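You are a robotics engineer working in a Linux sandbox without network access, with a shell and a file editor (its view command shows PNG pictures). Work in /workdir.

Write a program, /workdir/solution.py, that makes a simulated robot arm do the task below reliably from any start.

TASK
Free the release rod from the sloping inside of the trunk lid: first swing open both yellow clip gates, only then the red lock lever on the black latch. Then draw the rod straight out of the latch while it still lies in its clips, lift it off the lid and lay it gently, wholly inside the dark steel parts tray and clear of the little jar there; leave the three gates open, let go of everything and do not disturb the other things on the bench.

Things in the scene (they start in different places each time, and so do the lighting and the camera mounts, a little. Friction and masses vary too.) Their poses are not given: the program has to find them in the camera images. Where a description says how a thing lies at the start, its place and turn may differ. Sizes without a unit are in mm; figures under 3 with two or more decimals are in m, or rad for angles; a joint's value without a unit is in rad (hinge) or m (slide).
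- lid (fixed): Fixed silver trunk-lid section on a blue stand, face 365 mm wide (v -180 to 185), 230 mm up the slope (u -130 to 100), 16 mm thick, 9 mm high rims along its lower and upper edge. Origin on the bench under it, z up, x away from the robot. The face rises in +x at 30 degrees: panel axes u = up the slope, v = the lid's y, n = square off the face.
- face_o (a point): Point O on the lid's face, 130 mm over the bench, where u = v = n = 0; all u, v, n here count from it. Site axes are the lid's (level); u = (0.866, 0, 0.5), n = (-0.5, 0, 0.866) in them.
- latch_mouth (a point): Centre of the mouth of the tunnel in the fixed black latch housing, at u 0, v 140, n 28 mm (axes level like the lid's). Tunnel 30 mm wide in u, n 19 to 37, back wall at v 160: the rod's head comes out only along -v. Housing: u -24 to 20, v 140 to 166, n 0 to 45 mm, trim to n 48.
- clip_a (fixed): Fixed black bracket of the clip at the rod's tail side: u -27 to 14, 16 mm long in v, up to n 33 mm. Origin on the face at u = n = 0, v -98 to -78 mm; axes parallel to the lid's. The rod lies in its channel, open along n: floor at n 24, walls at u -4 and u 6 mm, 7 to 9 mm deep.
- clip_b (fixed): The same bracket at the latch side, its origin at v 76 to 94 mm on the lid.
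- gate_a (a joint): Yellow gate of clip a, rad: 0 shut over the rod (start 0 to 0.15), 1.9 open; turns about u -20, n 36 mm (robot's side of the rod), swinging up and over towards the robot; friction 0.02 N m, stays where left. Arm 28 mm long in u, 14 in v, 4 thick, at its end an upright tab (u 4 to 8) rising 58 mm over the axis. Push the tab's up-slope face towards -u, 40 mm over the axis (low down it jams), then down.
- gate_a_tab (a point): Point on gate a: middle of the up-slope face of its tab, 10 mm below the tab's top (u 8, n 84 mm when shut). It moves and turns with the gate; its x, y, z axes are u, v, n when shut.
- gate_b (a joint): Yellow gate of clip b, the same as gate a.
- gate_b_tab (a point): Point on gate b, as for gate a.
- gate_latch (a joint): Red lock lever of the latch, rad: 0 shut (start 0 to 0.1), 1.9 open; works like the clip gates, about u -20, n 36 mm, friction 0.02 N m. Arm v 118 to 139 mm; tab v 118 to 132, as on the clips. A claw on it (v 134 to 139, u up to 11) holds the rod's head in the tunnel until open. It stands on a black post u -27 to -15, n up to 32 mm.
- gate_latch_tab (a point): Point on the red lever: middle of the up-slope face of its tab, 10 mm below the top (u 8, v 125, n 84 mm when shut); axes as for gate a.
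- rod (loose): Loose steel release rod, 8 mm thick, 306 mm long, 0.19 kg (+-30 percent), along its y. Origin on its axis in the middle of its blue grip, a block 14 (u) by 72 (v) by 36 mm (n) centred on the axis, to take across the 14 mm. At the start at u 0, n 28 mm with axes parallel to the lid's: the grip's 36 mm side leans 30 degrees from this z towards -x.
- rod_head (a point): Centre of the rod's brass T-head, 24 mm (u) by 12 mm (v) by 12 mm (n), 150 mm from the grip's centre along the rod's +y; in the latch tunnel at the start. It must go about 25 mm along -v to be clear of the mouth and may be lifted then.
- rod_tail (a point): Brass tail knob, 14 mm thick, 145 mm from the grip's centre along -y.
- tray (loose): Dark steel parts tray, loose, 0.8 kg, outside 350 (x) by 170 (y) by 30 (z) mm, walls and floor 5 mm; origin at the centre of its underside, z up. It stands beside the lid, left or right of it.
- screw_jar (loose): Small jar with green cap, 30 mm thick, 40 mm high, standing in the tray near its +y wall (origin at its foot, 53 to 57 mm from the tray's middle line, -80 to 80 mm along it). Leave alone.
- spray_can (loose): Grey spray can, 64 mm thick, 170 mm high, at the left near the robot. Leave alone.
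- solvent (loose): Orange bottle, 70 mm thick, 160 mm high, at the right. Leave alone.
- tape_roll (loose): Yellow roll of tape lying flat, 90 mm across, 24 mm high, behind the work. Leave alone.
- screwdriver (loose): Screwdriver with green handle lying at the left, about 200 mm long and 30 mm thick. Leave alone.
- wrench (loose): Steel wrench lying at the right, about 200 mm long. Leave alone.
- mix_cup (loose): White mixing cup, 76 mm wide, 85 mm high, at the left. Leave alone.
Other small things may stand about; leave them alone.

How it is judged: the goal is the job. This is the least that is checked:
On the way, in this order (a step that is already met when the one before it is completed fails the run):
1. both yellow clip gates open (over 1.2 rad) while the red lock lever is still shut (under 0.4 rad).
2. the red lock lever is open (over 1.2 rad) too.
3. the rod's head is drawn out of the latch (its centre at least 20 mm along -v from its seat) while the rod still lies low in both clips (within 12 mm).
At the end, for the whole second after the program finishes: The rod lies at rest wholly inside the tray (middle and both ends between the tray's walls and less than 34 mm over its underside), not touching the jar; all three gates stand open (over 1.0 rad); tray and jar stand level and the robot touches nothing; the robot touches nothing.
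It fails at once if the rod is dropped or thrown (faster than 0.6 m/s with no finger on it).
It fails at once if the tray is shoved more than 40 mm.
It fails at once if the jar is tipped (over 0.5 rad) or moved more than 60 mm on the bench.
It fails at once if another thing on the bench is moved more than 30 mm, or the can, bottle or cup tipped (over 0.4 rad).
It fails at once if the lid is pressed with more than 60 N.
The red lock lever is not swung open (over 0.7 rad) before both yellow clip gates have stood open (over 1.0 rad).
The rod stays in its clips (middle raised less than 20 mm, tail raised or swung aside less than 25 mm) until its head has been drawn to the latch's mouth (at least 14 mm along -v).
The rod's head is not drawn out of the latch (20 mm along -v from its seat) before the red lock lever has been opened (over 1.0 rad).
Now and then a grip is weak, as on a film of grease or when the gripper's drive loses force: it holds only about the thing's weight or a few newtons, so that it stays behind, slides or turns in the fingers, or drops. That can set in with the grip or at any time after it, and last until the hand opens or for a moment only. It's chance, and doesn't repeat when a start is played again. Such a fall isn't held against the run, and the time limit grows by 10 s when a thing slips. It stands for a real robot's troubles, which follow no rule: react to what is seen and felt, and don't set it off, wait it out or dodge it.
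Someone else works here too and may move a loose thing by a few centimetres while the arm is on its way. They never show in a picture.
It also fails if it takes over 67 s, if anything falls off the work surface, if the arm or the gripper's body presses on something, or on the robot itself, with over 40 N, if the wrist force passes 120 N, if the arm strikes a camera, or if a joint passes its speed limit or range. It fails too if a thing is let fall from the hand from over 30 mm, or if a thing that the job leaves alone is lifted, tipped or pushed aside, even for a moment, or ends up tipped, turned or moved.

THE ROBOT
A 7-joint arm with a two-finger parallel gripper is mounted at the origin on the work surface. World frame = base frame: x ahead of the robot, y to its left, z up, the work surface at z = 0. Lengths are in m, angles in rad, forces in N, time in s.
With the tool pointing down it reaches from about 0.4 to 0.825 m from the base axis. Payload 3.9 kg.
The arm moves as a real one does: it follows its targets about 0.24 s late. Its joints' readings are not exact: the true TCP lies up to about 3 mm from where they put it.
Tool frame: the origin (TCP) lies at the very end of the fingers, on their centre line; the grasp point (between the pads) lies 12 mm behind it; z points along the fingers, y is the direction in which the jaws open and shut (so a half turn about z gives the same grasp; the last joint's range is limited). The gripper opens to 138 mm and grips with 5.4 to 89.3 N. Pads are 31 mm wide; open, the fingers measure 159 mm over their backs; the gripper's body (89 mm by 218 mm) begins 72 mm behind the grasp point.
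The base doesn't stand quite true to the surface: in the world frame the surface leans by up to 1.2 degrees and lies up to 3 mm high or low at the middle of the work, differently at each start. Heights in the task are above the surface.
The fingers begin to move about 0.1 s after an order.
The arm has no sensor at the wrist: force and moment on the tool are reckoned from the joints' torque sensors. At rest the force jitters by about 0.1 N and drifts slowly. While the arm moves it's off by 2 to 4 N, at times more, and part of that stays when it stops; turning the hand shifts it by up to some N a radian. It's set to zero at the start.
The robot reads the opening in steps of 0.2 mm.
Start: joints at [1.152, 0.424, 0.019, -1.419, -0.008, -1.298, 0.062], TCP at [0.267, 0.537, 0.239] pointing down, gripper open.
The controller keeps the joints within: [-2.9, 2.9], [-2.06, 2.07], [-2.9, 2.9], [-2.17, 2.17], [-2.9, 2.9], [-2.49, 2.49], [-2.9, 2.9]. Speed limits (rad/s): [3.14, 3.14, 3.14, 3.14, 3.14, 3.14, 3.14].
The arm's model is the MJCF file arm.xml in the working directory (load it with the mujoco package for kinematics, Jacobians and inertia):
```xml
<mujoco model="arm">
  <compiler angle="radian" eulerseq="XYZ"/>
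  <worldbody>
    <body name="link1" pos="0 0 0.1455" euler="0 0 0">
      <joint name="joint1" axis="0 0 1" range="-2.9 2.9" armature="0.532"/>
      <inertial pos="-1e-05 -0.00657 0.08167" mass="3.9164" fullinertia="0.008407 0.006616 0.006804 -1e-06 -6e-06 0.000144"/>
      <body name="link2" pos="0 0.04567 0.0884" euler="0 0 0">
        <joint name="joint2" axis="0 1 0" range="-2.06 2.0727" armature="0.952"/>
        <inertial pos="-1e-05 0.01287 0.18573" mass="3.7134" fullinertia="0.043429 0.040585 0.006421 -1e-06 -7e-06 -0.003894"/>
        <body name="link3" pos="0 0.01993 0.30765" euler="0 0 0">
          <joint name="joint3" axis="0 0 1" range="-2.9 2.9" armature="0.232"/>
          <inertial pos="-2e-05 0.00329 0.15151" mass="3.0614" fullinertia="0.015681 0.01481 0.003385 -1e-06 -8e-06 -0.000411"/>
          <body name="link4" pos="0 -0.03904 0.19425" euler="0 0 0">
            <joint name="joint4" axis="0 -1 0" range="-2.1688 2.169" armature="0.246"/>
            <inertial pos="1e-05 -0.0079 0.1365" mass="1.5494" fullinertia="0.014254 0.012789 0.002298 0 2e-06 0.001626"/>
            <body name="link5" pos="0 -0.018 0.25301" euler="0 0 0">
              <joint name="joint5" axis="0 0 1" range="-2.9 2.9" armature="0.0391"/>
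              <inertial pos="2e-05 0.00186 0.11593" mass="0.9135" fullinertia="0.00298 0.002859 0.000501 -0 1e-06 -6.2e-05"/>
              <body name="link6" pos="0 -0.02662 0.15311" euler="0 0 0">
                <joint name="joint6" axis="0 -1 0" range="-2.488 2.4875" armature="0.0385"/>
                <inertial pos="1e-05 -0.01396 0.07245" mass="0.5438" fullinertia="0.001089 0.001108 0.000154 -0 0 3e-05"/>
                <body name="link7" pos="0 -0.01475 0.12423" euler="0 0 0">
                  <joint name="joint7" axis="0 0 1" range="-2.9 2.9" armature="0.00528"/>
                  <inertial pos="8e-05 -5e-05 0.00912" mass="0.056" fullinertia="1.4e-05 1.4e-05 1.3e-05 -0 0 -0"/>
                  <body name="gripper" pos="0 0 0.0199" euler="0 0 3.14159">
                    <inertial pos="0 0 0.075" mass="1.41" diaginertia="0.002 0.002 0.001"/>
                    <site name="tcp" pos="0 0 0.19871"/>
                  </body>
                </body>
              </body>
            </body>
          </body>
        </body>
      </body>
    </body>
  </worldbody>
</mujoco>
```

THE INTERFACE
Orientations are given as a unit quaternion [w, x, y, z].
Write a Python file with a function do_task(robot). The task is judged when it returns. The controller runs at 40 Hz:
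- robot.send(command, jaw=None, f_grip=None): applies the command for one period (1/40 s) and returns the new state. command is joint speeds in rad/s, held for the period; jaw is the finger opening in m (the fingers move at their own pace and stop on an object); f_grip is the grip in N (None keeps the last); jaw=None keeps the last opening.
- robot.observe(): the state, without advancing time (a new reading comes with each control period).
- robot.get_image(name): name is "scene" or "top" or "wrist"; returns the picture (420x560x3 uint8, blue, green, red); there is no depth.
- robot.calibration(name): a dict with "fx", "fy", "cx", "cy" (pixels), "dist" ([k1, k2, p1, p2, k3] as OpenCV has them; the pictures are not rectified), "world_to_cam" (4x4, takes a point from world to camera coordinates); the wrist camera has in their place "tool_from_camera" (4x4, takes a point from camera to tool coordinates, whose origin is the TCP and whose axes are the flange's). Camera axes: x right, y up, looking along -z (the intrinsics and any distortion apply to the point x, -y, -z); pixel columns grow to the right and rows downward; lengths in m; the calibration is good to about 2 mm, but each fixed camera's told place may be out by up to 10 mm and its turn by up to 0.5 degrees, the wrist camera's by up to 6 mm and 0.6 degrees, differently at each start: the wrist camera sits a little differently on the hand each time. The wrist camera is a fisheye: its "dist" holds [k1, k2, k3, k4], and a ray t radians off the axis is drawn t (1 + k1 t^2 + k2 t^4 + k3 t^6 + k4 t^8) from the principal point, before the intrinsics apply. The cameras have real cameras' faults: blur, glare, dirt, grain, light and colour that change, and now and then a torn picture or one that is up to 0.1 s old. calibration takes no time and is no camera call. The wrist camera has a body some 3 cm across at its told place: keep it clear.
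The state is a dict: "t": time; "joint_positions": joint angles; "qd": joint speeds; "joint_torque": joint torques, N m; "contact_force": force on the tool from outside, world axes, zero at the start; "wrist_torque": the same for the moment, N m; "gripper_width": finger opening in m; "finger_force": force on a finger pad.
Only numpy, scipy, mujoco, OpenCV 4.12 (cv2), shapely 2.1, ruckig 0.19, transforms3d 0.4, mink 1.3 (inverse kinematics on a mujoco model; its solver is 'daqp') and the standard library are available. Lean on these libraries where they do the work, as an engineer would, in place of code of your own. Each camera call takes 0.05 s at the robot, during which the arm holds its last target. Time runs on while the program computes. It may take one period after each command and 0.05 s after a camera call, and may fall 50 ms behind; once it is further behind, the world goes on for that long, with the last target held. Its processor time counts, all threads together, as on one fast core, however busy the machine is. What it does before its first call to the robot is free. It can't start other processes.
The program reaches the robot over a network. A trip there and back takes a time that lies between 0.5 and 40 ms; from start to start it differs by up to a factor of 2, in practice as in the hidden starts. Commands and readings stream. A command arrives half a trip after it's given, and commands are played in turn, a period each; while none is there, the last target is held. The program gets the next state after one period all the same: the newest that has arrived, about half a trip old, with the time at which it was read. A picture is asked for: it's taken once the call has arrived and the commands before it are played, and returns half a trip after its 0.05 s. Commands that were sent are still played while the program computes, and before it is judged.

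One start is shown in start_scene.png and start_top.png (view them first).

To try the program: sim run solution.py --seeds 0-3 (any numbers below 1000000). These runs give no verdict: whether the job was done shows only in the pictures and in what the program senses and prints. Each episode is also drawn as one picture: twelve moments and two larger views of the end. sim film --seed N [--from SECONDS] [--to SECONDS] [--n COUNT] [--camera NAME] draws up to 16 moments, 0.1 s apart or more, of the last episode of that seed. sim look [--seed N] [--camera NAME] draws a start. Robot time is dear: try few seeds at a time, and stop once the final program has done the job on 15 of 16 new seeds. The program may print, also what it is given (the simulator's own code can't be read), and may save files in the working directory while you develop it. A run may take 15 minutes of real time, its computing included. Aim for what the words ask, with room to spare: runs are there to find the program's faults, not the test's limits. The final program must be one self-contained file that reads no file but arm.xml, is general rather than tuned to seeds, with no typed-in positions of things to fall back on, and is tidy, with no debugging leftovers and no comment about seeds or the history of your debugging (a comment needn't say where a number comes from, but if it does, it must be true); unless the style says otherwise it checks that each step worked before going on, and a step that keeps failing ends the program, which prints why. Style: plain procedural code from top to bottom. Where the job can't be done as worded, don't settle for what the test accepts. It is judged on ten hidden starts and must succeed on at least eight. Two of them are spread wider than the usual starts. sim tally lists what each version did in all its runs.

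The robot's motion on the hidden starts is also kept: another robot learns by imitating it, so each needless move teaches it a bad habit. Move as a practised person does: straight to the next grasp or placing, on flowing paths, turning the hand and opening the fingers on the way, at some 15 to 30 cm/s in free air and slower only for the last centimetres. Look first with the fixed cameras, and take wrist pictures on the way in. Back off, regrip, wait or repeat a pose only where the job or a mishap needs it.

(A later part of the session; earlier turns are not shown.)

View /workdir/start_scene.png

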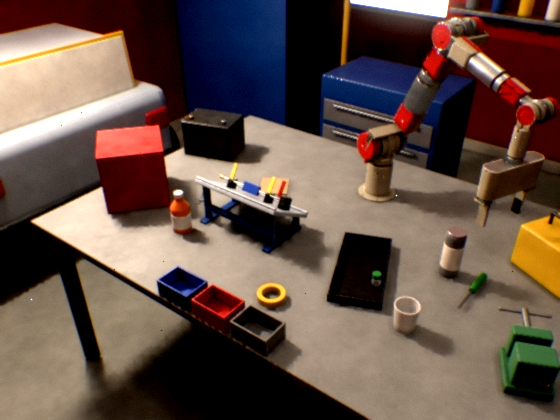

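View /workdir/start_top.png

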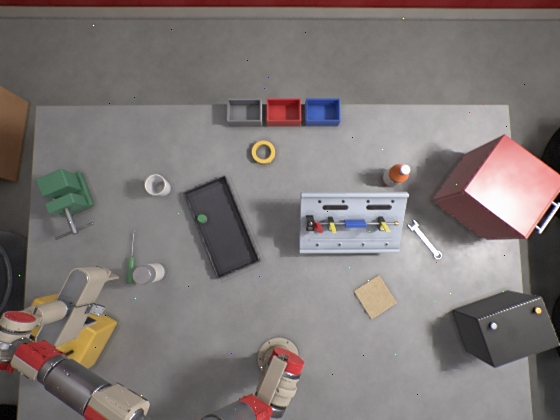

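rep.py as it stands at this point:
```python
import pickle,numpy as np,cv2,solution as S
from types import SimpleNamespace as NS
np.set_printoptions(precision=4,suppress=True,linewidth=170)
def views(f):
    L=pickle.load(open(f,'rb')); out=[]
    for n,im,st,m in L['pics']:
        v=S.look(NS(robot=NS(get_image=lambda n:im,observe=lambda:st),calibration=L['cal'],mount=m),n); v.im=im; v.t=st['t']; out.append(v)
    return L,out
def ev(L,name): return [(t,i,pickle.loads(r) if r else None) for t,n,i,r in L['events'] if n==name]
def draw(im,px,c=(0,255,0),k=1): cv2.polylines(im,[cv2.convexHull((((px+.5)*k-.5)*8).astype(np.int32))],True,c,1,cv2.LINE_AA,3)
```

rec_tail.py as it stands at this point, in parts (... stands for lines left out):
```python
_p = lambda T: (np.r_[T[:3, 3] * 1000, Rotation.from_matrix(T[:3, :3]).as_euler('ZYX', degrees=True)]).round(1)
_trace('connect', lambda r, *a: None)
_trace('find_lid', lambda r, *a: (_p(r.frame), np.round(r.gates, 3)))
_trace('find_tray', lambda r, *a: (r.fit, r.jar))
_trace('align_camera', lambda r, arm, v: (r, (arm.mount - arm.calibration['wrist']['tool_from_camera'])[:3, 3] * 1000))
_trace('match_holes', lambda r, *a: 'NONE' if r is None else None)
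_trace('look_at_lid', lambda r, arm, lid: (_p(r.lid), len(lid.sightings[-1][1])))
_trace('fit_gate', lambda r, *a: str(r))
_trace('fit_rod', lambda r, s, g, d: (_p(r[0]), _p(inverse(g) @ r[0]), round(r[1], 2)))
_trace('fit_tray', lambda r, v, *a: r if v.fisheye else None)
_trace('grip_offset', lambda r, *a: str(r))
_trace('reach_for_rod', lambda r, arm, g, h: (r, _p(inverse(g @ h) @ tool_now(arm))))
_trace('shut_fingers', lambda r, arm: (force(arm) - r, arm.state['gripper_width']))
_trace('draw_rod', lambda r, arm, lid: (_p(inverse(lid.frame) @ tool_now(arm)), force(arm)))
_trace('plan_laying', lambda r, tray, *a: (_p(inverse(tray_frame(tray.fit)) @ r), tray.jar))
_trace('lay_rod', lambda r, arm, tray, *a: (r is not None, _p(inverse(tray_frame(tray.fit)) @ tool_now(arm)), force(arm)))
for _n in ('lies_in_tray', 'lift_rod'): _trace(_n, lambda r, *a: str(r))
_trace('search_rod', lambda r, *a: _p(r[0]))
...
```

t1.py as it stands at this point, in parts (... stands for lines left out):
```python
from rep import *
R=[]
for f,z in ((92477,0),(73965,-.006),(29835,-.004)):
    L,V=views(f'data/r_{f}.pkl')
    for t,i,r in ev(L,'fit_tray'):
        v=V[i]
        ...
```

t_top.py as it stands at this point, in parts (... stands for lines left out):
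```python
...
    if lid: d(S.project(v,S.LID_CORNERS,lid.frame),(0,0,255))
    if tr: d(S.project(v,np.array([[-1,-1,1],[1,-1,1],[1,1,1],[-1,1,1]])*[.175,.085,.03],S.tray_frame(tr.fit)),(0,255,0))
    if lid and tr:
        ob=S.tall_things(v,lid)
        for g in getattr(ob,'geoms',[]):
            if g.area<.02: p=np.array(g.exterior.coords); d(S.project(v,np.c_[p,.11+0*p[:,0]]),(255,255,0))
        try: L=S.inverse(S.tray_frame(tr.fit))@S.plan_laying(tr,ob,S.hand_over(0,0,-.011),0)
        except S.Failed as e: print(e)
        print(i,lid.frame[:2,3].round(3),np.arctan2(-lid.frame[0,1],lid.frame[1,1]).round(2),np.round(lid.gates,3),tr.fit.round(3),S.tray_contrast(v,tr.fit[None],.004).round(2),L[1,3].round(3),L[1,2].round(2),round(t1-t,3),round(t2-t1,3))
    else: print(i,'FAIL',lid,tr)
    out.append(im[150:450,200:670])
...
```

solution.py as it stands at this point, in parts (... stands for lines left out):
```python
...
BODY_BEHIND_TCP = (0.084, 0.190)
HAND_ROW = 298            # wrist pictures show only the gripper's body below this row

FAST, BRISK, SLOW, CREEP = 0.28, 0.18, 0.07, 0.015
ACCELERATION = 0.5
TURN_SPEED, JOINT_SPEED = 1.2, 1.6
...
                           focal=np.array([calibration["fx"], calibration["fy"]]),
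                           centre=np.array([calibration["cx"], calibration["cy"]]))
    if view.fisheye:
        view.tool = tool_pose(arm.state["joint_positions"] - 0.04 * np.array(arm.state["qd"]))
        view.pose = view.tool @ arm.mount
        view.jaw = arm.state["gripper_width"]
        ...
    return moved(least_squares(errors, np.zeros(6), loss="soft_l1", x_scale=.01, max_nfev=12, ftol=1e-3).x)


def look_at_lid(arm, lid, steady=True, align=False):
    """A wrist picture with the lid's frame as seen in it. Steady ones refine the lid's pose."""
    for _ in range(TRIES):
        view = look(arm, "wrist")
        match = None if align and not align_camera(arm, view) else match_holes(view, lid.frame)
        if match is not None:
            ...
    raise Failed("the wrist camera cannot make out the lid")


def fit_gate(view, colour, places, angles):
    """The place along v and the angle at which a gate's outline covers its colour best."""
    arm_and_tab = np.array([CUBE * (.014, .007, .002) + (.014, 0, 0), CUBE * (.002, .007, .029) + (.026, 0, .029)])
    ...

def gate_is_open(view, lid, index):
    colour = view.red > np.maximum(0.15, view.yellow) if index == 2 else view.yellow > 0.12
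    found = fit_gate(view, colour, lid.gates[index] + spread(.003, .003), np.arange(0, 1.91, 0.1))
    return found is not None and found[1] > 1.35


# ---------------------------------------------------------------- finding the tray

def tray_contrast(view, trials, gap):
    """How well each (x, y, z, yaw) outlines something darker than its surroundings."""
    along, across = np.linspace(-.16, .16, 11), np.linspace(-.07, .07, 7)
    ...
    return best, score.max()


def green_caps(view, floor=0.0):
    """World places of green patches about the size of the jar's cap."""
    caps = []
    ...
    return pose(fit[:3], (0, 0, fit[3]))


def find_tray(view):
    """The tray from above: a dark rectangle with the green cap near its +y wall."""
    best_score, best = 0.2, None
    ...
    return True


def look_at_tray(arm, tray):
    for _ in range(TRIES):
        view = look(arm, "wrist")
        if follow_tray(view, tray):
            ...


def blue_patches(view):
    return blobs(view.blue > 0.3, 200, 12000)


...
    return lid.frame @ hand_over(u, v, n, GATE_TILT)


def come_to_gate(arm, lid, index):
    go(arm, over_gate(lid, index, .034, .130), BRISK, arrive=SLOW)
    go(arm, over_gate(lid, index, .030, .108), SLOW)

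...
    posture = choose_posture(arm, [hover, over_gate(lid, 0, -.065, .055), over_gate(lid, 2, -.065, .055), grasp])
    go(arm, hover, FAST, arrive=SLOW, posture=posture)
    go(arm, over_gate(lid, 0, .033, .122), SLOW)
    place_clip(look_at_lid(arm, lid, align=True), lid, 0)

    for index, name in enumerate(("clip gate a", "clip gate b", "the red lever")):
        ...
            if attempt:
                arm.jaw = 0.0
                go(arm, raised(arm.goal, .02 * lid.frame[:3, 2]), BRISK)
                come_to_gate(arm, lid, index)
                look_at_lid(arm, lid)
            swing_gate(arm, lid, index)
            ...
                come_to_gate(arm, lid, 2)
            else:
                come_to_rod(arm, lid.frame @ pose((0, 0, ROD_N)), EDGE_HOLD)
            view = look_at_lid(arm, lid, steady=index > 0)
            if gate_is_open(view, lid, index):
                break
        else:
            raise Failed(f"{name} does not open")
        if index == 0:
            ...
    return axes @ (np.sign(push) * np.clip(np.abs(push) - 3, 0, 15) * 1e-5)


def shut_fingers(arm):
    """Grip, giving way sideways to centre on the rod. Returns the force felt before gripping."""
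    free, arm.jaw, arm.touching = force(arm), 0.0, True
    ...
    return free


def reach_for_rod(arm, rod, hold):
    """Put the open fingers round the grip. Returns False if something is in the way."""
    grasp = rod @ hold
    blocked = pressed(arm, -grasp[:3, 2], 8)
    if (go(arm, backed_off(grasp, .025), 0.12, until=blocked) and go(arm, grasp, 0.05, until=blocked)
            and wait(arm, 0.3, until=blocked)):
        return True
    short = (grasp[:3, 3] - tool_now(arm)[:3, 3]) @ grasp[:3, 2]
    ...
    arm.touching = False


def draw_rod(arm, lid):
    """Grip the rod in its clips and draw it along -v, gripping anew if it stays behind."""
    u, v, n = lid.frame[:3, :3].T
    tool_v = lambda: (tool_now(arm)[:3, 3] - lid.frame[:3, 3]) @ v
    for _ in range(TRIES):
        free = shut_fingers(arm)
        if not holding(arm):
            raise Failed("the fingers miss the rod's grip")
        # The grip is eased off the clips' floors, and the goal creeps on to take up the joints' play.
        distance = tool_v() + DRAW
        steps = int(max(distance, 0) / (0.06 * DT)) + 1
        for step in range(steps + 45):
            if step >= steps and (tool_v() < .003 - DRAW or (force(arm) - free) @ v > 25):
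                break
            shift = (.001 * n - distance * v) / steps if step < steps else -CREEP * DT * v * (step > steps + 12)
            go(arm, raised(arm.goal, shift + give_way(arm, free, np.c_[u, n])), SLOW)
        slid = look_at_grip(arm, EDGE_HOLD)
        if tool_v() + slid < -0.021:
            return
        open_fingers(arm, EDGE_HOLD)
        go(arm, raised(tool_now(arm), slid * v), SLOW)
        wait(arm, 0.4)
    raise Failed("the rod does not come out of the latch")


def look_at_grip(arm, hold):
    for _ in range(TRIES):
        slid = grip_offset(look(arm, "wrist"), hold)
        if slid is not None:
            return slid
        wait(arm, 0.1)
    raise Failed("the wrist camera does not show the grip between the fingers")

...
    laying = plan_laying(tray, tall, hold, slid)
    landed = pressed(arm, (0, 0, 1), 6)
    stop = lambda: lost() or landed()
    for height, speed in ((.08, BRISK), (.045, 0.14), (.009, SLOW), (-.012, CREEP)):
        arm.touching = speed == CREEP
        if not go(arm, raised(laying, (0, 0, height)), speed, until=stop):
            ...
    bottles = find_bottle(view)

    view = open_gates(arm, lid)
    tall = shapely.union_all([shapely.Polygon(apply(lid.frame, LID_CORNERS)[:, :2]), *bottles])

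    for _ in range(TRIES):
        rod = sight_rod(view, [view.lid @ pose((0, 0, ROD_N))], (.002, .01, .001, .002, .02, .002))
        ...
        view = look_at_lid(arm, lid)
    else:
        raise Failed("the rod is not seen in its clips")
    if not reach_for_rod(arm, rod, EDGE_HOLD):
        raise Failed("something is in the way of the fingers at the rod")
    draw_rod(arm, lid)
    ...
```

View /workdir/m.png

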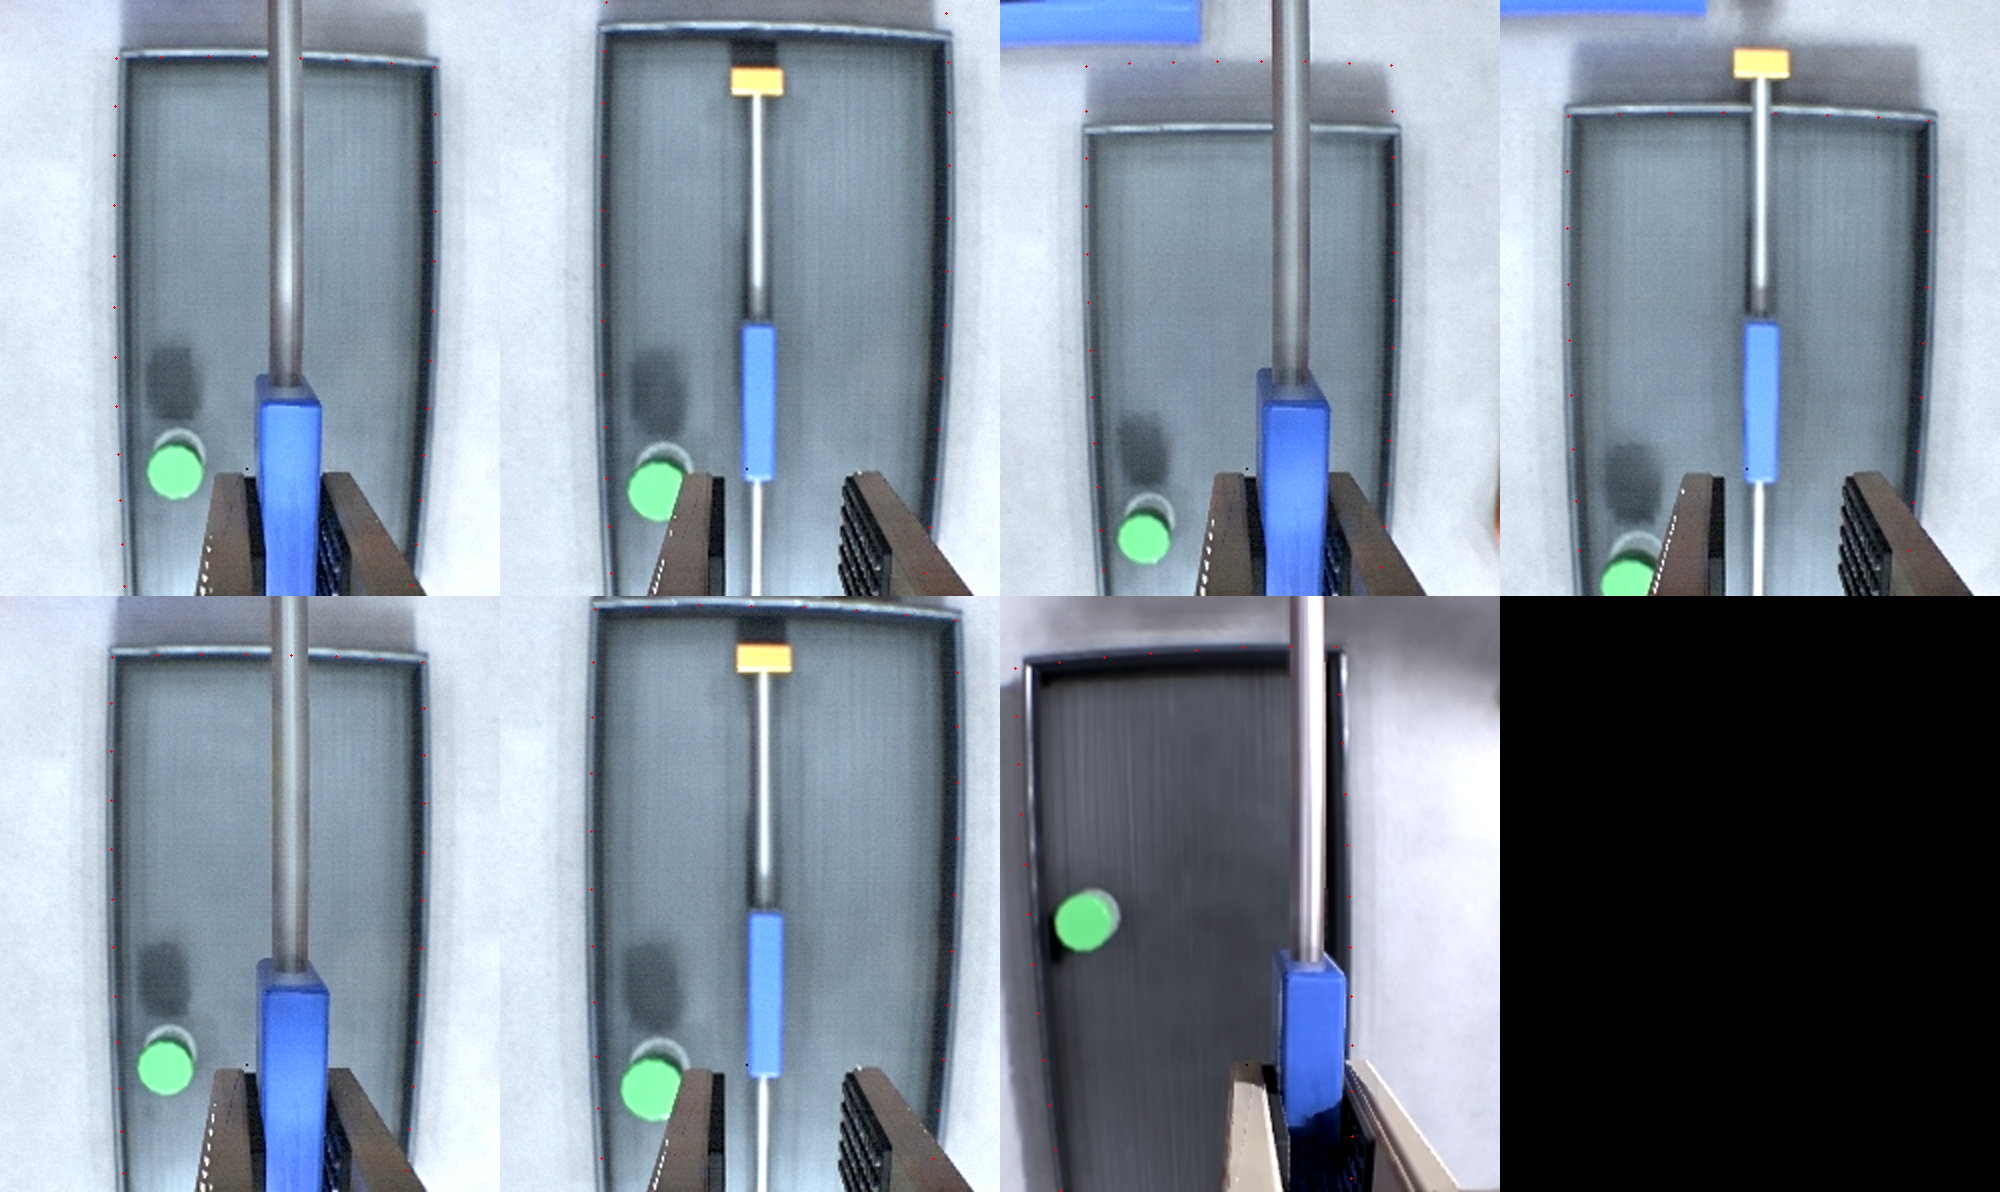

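```bash
cd /workdir; cat > ed.py <<'E'
class Ed:
    def __init__(s,f='solution.py'): s.f=f; s.s=open(f).read()
    def rep(s,a,b):
        assert a in s.s,a
        s.s=s.s.replace(a,b)
    def between(s,a,b,new):
        i=s.s.index(a); j=s.s.index(b,i) if b else len(s.s); s.s=s.s[:i]+new+s.s[j:]
    def save(s): open(s.f,'w').write(s.s)
E
python - <<'E'
from ed import Ed
e=Ed(); rep,between=e.rep,e.between
rep("- 0.04 * np.array","- 0.06 * np.array")
between("def tray_contrast","def green_caps",'''def tray_scorer(view):
    """A function that rates (x, y, z, yaw) poses: a sharp rim, darker within than without."""
    sharp = np.hypot(cv2.Sobel(view.grey, cv2.CV_32F, 1, 0), cv2.Sobel(view.grey, cv2.CV_32F, 0, 1))
    sharp = cv2.GaussianBlur(np.tanh((sharp / 0.5) ** 2), (0, 0), 2.0) * np.float32(view.fisheye)
    maps = np.dstack([cv2.GaussianBlur(view.grey, (0, 0), 1.2 if view.fisheye else 0.5), sharp])
    if view.fisheye:
        maps[clear_of_hand(view) == 0] = np.nan
    x, y = TRAY_HALF - TRAY_WALL / 2 * view.fisheye
    along, across = np.linspace(-.16, .16, 10), np.linspace(-.07, .07, 8)
    outward = np.repeat([1j, -1j, 1, -1], [10, 10, 8, 8])
    outline = np.r_[along + 1j * y, along - 1j * y, x + 1j * across, -x + 1j * across]

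    def score(trials):
        turn = np.exp(1j * trials[:, 3:])
        rim, normals = trials[:, :1] + 1j * trials[:, 1:2] + turn * outline, turn * outward
        # A wall whose outer face is in sight ends at its foot, the others at their top.
        outer_face = ((view.pose[0, 3] + 1j * view.pose[1, 3] - rim) / normals).real > 0
        top = np.broadcast_to(trials[:, 2:3] + TRAY_HEIGHT, rim.shape)
        inner, middle, outer = (
            sample(maps, project(view, np.stack([p.real, p.imag, z], axis=-1)), (np.nan, np.nan))
            for p, z in ((rim - .005 * normals, top), (rim, top), (rim + .005 * normals, top - TRAY_HEIGHT * outer_face)))
        marks = np.tanh((outer[..., 0] - inner[..., 0]) / 0.6) + middle[..., 1]
        return np.nan_to_num(marks, nan=0.3).mean(axis=1)
    return score


def fit_tray(score, trials):
    """The best of some rough tray poses, refined; returns (x, y, z, yaw) and its score."""
    best = trials[score(trials).argmax()]
    for scale in (1, 0.4):
        trials = best + scale * grid(spread(.006, .003), spread(.006, .003), [0], spread(.03, .015))
        marks = score(trials)
        best = trials[marks.argmax()]
    return best, marks.max()


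''')
between("def find_tray","def look_at_tray",'''def trays_round(jar, floor, x, y, yaw):
    """Tray poses that have the jar at (x, y) in them."""
    centres = jar[0] + 1j * jar[1] - (x + 1j * y) * np.exp(1j * yaw)
    return np.c_[centres.real, centres.imag, np.full(len(yaw), floor), yaw]


def find_tray(view):
    """The tray from above: a dark rectangle with the green cap near its +y wall."""
    score, best_mark, best = tray_scorer(view), 0.15, None
    for cap in green_caps(view):
        fit, mark = fit_tray(score, trays_round(cap, 0, *grid(spread(.09, .006), [JAR_Y], spread(1.1, .04)).T))
        if mark > best_mark:
            best_mark, best = mark, SimpleNamespace(fit=fit, jar=cap)
    return best


def follow_tray(view, tray):
    """Find tray and jar again in a wrist picture, for they may have been moved.

    A tray that has stayed, or has gone along with its jar, is believed more readily than another.
    """
    score, floor, yaw = tray_scorer(view), tray.fit[2], tray.fit[3]
    x, y, _ = apply(inverse(tray_frame(tray.fit)), tray.jar)
    caps = [cap for cap in green_caps(view, floor) if np.linalg.norm(cap - tray.jar) < 0.1]
    jar = min(caps, key=lambda cap: np.linalg.norm(cap - tray.jar), default=None)
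    likely = [tray.fit + grid(spread(.005, .005), spread(.005, .005), [0], spread(.03, .03))]
    if jar is not None:
        likely.append(trays_round(jar, floor, *grid(x + spread(.004, .004), y + spread(.004, .004),
                                                    yaw + spread(.4, .025)).T))
    fit, mark = fit_tray(score, np.vstack(likely))
    other, other_mark = fit_tray(score, tray.fit + grid(spread(.06, .0075), spread(.06, .0075), [0], spread(.15, .05)))
    if other_mark > mark + 0.06:
        fit, mark = other, other_mark
    if mark < 0.45:
        return False
    tray.fit, tray.jar = fit, apply(tray_frame(fit), (x, y, JAR_HEIGHT)) if jar is None else jar
    return True


''')
rep('''    return blobs(view.blue > 0.3, 200, 12000)''','''    """Blue patches, each cut at a share of its own strength, which haze and glare weaken."""
    peak = cv2.dilate(cv2.blur(view.blue, (7, 7)), np.ones((25, 25)))
    return blobs((view.blue > 0.45 * peak) & (peak > 0.16), 200, 12000)''')
between("def look_at_lid","def fit_gate",'''def lid_in_picture(view, lid):
    """Set view.lid to the lid's frame as the picture has it. Returns the sighting, if there is one."""
    view.lid, match = lid.frame, match_holes(view, lid.frame)
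    if match is None or len(match[0]) < 4:
        return None
    frame = fit_lid([(view, *match)], lid.frame)
    if np.abs(project(view, match[0], frame) - match[1]).max() > 3:
        return None
    view.lid = frame
    return (view, *match)


def measure_lid(arm, lid):
    """Refine the lid's pose, and the first time the camera's mount, from a picture taken slowly."""
    for _ in range(TRIES):
        view = look(arm, "wrist")
        if (lid.sightings or align_camera(arm, view)) and (sighting := lid_in_picture(view, lid)):
            lid.sightings.append(sighting)
            lid.frame = fit_lid(lid.sightings, view.lid) if len(lid.sightings) > 1 else view.lid
            return view
        wait(arm, 0.15)
    raise Failed("the wrist camera cannot make out the lid")


def glance_at_lid(arm, lid):
    view = look(arm, "wrist")
    lid_in_picture(view, lid)
    return view


def bench_height(lid, place):
    """Height of the bench at a place, from the lid's height and half of its uncertain lean."""
    level = lid.frame @ pose(rotvec=(0, SLOPE, 0))
    return level[2, 3] - FACE_HEIGHT - 0.5 * level[:2, 2] @ (place - level[:2, 3])


''')
rep("place_clip(look_at_lid(arm, lid, align=True), lid, 0)","place_clip(measure_lid(arm, lid), lid, 0)")
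rep('''                come_to_gate(arm, lid, index)
                look_at_lid(arm, lid)
''','''                come_to_gate(arm, lid, index)
''')
rep('''            view = look_at_lid(arm, lid, steady=index > 0)
            if gate_is_open(view, lid, index):
                break
''','''            view = measure_lid(arm, lid) if index == 2 else glance_at_lid(arm, lid)
            if gate_is_open(view, lid, index):
                break
            if index == 0:
                come_to_gate(arm, lid, 0)
            wait(arm, 0.4)
            view = glance_at_lid(arm, lid)
            if gate_is_open(view, lid, index):
                break
''')
rep("lid.gates[index] + spread(.003, .003)","lid.gates[index] + spread(.004, .004)")
between("    for _ in range(TRIES):\n        rod = sight_rod(view, [view.lid","    if not reach_for_rod(arm, rod, EDGE",'''    tray.fit[2] = bench_height(lid, tray.fit[:2])

    in_clips = lid.frame @ pose((0, 0, ROD_N))
    rod = sight_rod(view, [in_clips], (.004, .0003, .0003, .001, .005, .001))
''')
rep("    if not reach_for_rod(arm, rod, EDGE_HOLD):","    if not reach_for_rod(arm, in_clips if rod is None else rod, EDGE_HOLD):")
rep("*bottles])\n\n    tray.fit","*bottles])\n    tray.fit")
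rep('''    if (go(arm, backed_off(grasp, .025), 0.12, until=blocked) and go(arm, grasp, 0.05, until=blocked)
            and wait(arm, 0.3, until=blocked)):''','''    if (go(arm, backed_off(grasp, .02), 0.12, until=blocked) and go(arm, grasp, 0.05, until=blocked)
            and wait(arm, 0.45, until=blocked)):''')
between("def draw_rod","def look_at_grip",'''def draw_rod(arm, lid):
    """Grip the rod in its clips and draw it along -v, gripping anew if it stays behind."""
    u, v, n = lid.frame[:3, :3].T
    tool_v = lambda: tool_now(arm)[:3, 3] @ v
    seat, start = arm.goal, None
    for _ in range(TRIES):
        free = shut_fingers(arm, ease=0.002)
        if not holding(arm):
            raise Failed("the fingers miss the rod's grip")
        slid = look_at_grip(arm, EDGE_HOLD)
        start = tool_v() + slid if start is None else start
        drawn = lambda: start - tool_v() - slid
        # After the planned stroke the goal creeps on, to take up the play in the joints.
        stroke = max(DRAW - drawn(), 0)
        steps = int(stroke / (0.06 * DT)) + 1
        for step in range(steps + 50):
            if step >= steps and drawn() > DRAW - .003 or (force(arm) - free) @ v > 25:
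                break
            pull = stroke / steps if step < steps else CREEP * DT * (step > steps + 12)
            go(arm, raised(arm.goal, give_way(arm, free, np.c_[u, n]) - pull * v), SLOW)
        slid = look_at_grip(arm, EDGE_HOLD)
        if drawn() > 0.023:
            return
        print("The rod has stayed behind; gripping it again.")
        open_fingers(arm, EDGE_HOLD)
        go(arm, raised(seat, -drawn() * v), SLOW)
        wait(arm, 0.45)
    raise Failed("the rod does not come out of the latch")


''')
between("def shut_fingers","def reach_for_rod",'''def shut_fingers(arm, ease=0.0):
    """Grip, giving way sideways to centre on the rod, and begin to ease it off its seat.

    Returns the force felt before gripping.
    """
    free, arm.jaw, arm.touching = force(arm), 0.0, True
    for step in range(12):
        goal = backed_off(arm.goal, ease / 6 * (step >= 6))
        go(arm, raised(goal, give_way(arm, free, goal[:3, 1:2])), SLOW)
    return free


''')
rep("((.08, BRISK), (.045, 0.14), (.009, SLOW), (-.012, CREEP))","((.08, BRISK), (.045, 0.14), (.011, SLOW), (-.015, CREEP))")
rep("0.28, 0.18, 0.07, 0.015","0.28, 0.18, 0.07, 0.018")
e.save()
r=Ed('rec_tail.py'); r.rep("_trace('look_at_lid', lambda r, arm, lid: (_p(r.lid), len(lid.sightings[-1][1])))","_trace('lid_in_picture', lambda r, v, lid: (_p(v.lid), r and len(r[1])))")
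r.rep("_trace('fit_tray', lambda r, v, *a: r if v.fisheye else None)","_trace('follow_tray', lambda r, v, tray: (r, tray.fit, tray_scorer(v)(tray.fit[None]), apply(inverse(tray_frame(tray.fit)), tray.jar)))")
r.rep("(r.fit, r.jar)","(r.fit, apply(inverse(tray_frame(r.fit)), r.jar))"); r.rep("_trace('match_holes', lambda r, *a: 'NONE' if r is None else None)\n",""); r.rep("tool_now(arm)), force(arm)))\n_trace('plan","tool_now(arm)), force(arm)))\n_trace('plan"); r.rep("_trace('plan_laying', lambda r, tray, *a: (_p(inverse(tray_frame(tray.fit)) @ r), tray.jar))","_trace('plan_laying', lambda r, tray, *a: _p(inverse(tray_frame(tray.fit)) @ r))"); r.save()
E
sed -i 's/S.tray_contrast(v,tr.fit\[None\],.004)/S.tray_scorer(v)(tr.fit[None])/; s/ob=S.tall_things(v,lid)/ob=S.shapely.union_all([S.shapely.Polygon(S.apply(lid.frame,S.LID_CORNERS)[:,:2]),*S.find_bottle(v)]); print(len(S.find_bottle(v)),end=" | ")/' t_top.py; python t_top.py | cut -c1-140
cat > t1.py <<'E'
from rep import *
import time
R=[]
for f,z in ((92477,0),(73965,-.004),(29835,-.004)):
    L,V=views(f'data/r_{f}.pkl')
    for t,i,r in ev(L,'fit_tray'):
        v=V[i]
        if not v.fisheye: continue
        tray=S.find_tray(V[0]); tray.fit[2]=z; t0=time.process_time(); ok=S.follow_tray(v,tray); fit=tray.fit
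        print(f,round(t,1),ok,fit,S.tray_scorer(v)(fit[None]),S.apply(S.inverse(S.tray_frame(fit)),tray.jar),time.process_time()-t0, S.grip_offset(v,S.EDGE_HOLD))
        im=(v.im[:298]/np.percentile(v.im[:298,150:400],97)*255).clip(0,255).astype('uint8'); im=cv2.resize(im,None,fx=2,fy=2,interpolation=cv2.INTER_CUBIC)
        for sx in (-1,1):
            for p in S.project(v,np.r_[np.linspace([-.175,sx*.085,.03],[.175,sx*.085,.03],14),np.linspace([sx*.175,-.085,.03],[sx*.175,.085,.03],8)],S.tray_frame(fit)): cv2.circle(im,tuple(((p+.5)*2-.5).round().astype(int)),2,(0,0,255),-1)
        R.append(im[:,330:830])
R+=[R[0]*0]*(-len(R)%4)
cv2.imwrite('m.png',np.vstack([np.hstack(R[i:i+4]) for i in range(0,len(R),4)]))
L,V=views('data/r_57111.pkl'); print([S.grip_offset(v,S.EDGE_HOLD) for v in V[-4:]])
E
python t1.py
```

View /workdir/m.png

```text
2 | 0 [ 0.556 -0.28 ] -0.14 [-0.08   0.076  0.125] [ 0.669  0.14   0.    -0.345] [0.45] -0.02 -0.0 0.01 0.018
1 | 1 [0.527 0.063] 0.16 [-0.082  0.086  0.125] [ 0.668 -0.277  0.     0.078] [0.5] -0.005 -0.0 0.005 0.036
3 | 2 [ 0.552 -0.264] -0.14 [-0.084  0.084  0.125] [ 0.521  0.226  0.    -0.284] [0.58] -0.02 -0.0 0.006 0.067
7 | 3 [0.621 0.079] -0.0 [-0.086  0.086  0.125] [ 0.48  -0.288  0.    -0.505] [0.63] -0.02 -0.0 0.005 0.013
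3 | 4 [ 0.562 -0.094] -0.14 [-0.08   0.088  0.125] [0.587 0.266 0.    0.274] [0.63] -0.015 -0.0 0.005 0.025
1 | 5 [0.555 0.283] -0.04 [-0.086  0.094  0.125] [ 0.543 -0.122  0.     0.034] [0.61] -0.02 -0.0 0.005 0.014
2 | 6 [ 0.497 -0.253] -0.04 [-0.092  0.094  0.125] [ 0.504  0.141  0.    -0.135] [0.64] -0.015 -0.0 0.006 0.014
2 | 7 [0.546 0.091] -0.1 [-0.092  0.082  0.125] [ 0.497 -0.213  0.    -0.166] [0.61] -0.02 -0.0 0.005 0.014
1 | 8 [ 0.518 -0.139] 0.08 [-0.088  0.078  0.125] [ 0.637  0.18   0.    -0.326] [0.67] -0.005 -0.0 0.005 0.026
5 | 9 [0.527 0.244] 0.12 [-0.088  0.088  0.125] [ 0.486 -0.269  0.     0.09 ] [0.61] -0.02 -0.0 0.005 0.028
3 | 10 [ 0.674 -0.121] -0.12 [-0.078  0.09   0.125] [0.625 0.285 0.    0.316] [0.62] -0.015 -0.0 0.005 0.037
0 | 11 [ 0.591 -0.251] -0.12 [-0.088  0.076  0.125] [ 0.468  0.102  0.    -0.48 ] [0.39] -0.015 -0.0 0.005 0.015
1 | 12 [0.633 0.204] -0.1 [-0.098  0.078  0.125] [ 0.48  -0.191  0.    -0.082] [0.59] -0.02 -0.0 0.005 0.036
1 | 13 [0.584 0.223] -0.06 [-0.09   0.084  0.125] [ 0.621 -0.199  0.    -0.474] [0.51] -0.015 -0.0 0.005 0.06
1 | 14 [0.687 0.115] 0.1 [-0.08   0.09   0.125] [ 0.575 -0.196  0.     0.03 ] [0.56] -0.02 -0.0 0.006 0.016
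1 | 15 [ 0.567 -0.278] -0.14 [-0.078  0.092  0.125] [0.512 0.203 0.    0.108] [0.67] -0.02 -0.0 0.007 0.026
9 | 16 [0.546 0.108] -0.02 [-0.094  0.084  0.125] [ 0.495 -0.284  0.    -0.24 ] [0.68] -0.025 -0.0 0.005 0.026
1 | 17 [ 0.616 -0.225] -0.06 [-0.092  0.092  0.125] [ 0.467  0.115  0.    -0.086] [0.64] -0.01 -0.0 0.005 0.015
2 | 18 [0.578 0.267] -0.16 [-0.09   0.086  0.125] [ 0.62  -0.222  0.     0.071] [0.56] -0.02 -0.0 0.006 0.015
1 | 19 [0.498 0.091] -0.14 [-0.078  0.086  0.125] [ 0.478 -0.263  0.    -0.505] [0.56] -0.02 -0.0 0.006 0.015
1 | 20 [0.616 0.076] -0.0 [-0.086  0.076  0.125] [ 0.612 -0.226  0.    -0.082] [0.44] -0.025 -0.0 0.006 0.015
2 | 21 [ 0.547 -0.082] -0.12 [-0.092  0.08   0.125] [0.521 0.28  0.    0.265] [0.69] -0.015 -0.0 0.006 0.017
1 | 22 [0.615 0.177] 0.06 [-0.084  0.082  0.125] [ 0.511 -0.292  0.    -0.184] [0.48] -0.02 -0.0 0.006 0.016
3 | 23 [ 0.568 -0.252] -0.14 [-0.086  0.08   0.125] [ 0.529  0.241  0.    -0.006] [0.61] -0.02 -0.0 0.005 0.036
3 | 24 [0.637 0.098] -0.02 [-0.082  0.078  0.125] [ 0.504 -0.266  0.    -0.162] [0.59] -0.025 -0.0 0.005 0.016
2 | 25 [ 0.64  -0.114] -0.02 [-0.078  0.09   0.125] [0.521 0.248 0.    0.406] [0.61] -0.02 -0.0 0.005 0.037
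1 | 26 [ 0.615 -0.209] 0.04 [-0.082  0.084  0.125] [ 0.618  0.25   0.    -0.31 ] [0.59] -0.02 -0.0 0.007 0.027
3 | 27 [0.538 0.181] -0.08 [-0.088  0.09   0.125] [ 0.576 -0.165  0.    -0.198] [0.56] -0.02 -0.0 0.006 0.03
1 | 28 [ 0.69  -0.117] -0.16 [-0.088  0.076  0.125] [0.565 0.268 0.    0.366] [0.54] -0.02 -0.0 0.006 0.016
4 | 29 [ 0.688 -0.125] -0.04 [-0.084  0.092  0.125] [ 0.482  0.257  0.    -0.044] [0.61] -0.015 -0.0 0.007 0.018
2 | 30 [ 0.558 -0.285] 0.06 [-0.09   0.084  0.125] [ 0.519  0.183  0.    -0.044] [0.66] -0.02 -0.0 0.006 0.027
2 | 31 [0.621 0.155] -0.04 [-0.082  0.08   0.125] [ 0.628 -0.143  0.    -0.162] [0.52] -0.025 -0.0 0.007 0.026
1 | 32 [0.583 0.273] -0.04 [-0.092  0.094  0.125] [ 0.669 -0.237  0.    -0.061] [0.51] -0.015 -0.0 0.006 0.015
1 | 33 [0.593 0.092] -0.1 [-0.094  0.082  0.125] [ 0.65  -0.225  0.    -0.096] [0.45] -0.025 -0.0 0.006 0.038
1 | 34 [ 0.574 -0.253] 0.02 [-0.078  0.076  0.125] [0.553 0.14  0.    0.326] [0.54] -0.02 -0.0 0.006 0.016
3 | 35 [0.542 0.079] 0.16 [-0.078  0.086  0.125] [ 0.662 -0.242  0.     0.369] [0.59] -0.025 -0.0 0.005 0.016
1 | 36 [ 0.489 -0.286] -0.04 [-0.086  0.09   0.125] [0.539 0.088 0.    0.031] [0.46] -0.02 -0.0 0.006 0.03
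1 | 37 [0.625 0.066] 0.08 [-0.078  0.08   0.125] [ 0.606 -0.273  0.    -0.116] [0.5] -0.02 -0.0 0.005 0.014
2 | 38 [ 0.628 -0.273] 0.04 [-0.09   0.09   0.125] [ 0.62   0.039  0.    -0.031] [0.47] 0.005 -0.0 0.006 0.028
3 | 39 [0.524 0.077] -0.04 [-0.082  0.08   0.125] [ 0.6   -0.282  0.    -0.278] [0.41] -0.01 -0.0 0.006 0.031
1 | 40 [0.611 0.118] -0.12 [-0.092  0.076  0.125] [ 0.598 -0.246  0.     0.042] [0.58] -0.01 -0.0 0.006 0.027
0 | 41 [ 0.571 -0.212] 0.1 [-0.084  0.082  0.125] [0.505 0.21  0.    0.175] [0.62] -0.015 -0.0 0.006 0.017
2 | 42 [ 0.522 -0.274] 0.02 [-0.084  0.088  0.125] [0.588 0.23  0.    0.24 ] [0.69] -0.015 -0.0 0.006 0.052
1 | 43 [ 0.67  -0.152] 0.08 [-0.078  0.082  0.125] [0.577 0.2   0.    0.012] [0.6] -0.015 -0.0 0.007 0.015
1 | 44 [ 0.619 -0.119] 0.16 [-0.078  0.092  0.125] [0.617 0.175 0.    0.034] [0.52] -0.009 -0.34 0.006 0.015
1 | 45 [ 0.561 -0.149] 0.1 [-0.086  0.084  0.125] [0.593 0.155 0.    0.061] [0.5] -0.007 -0.2 0.005 0.028
2 | 46 [ 0.668 -0.185] 0.04 [-0.078  0.078  0.125] [0.556 0.143 0.    0.336] [0.6] -0.01 -0.0 0.006 0.026
1 | 47 [ 0.558 -0.232] -0.08 [-0.08   0.092  0.125] [0.579 0.282 0.    0.569] [0.62] -0.015 -0.0 0.006 0.016
92477 19.8 True [ 0.6566 -0.2781  0.      0.065 ] [1.2173] [-0.0469  0.0536  0.037 ] 0.03240044399999986 0.0026555858265592397
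92477 23.3 True [ 0.6526 -0.2795  0.      0.074 ] [1.1932] [-0.042   0.0567  0.037 ] 0.027463891000000018 None
92477 28.8 True [ 0.6605 -0.2803  0.      0.071 ] [0.9613] [-0.0447  0.055   0.037 ] 0.02395821900000006 0.002248653443420137
92477 32.3 True [ 0.6522 -0.2784  0.      0.068 ] [0.9323] [-0.0387  0.0558  0.037 ] 0.023948048000000055 0.018080842838523355
92477 37.7 True [ 0.6516 -0.278   0.      0.071 ] [1.15] [-0.0424  0.0536  0.037 ] 0.02624649999999984 0.004805264876133024
92477 41.3 True [ 0.6518 -0.2781  0.      0.07  ] [1.2089] [-0.0447  0.0549  0.037 ] 0.027665821999999896 0.019560872840034008
73965 20.0 True [ 0.4604  0.125  -0.004  -0.48  ] [1.1653] [0.0513 0.0566 0.037 ] 0.028362751999999825 0.0076564153656104375
73965 23.9 True [ 0.4562  0.1288 -0.004  -0.468 ] [0.9179] [0.0591 0.0574 0.037 ] 0.02934503300000002 None
73965 29.3 True [ 0.466   0.1247 -0.004  -0.461 ] [1.0124] [0.0494 0.0571 0.037 ] 0.029335963000000076 0.005463715216435745
73965 32.9 True [ 0.4634  0.1259 -0.004  -0.477 ] [1.1684] [0.0507 0.0564 0.037 ] 0.028863861999999907 None
29835 18.4 True [ 0.4593 -0.2672 -0.004  -0.471 ] [1.2028] [0.0298 0.0559 0.037 ] 0.027236531000000008 0.0057865094376801235
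[np.float64(0.0068806807579693124), np.float64(0.006028885776623395), np.float64(0.006079207537043309), np.float64(0.006031372803801116)]
```

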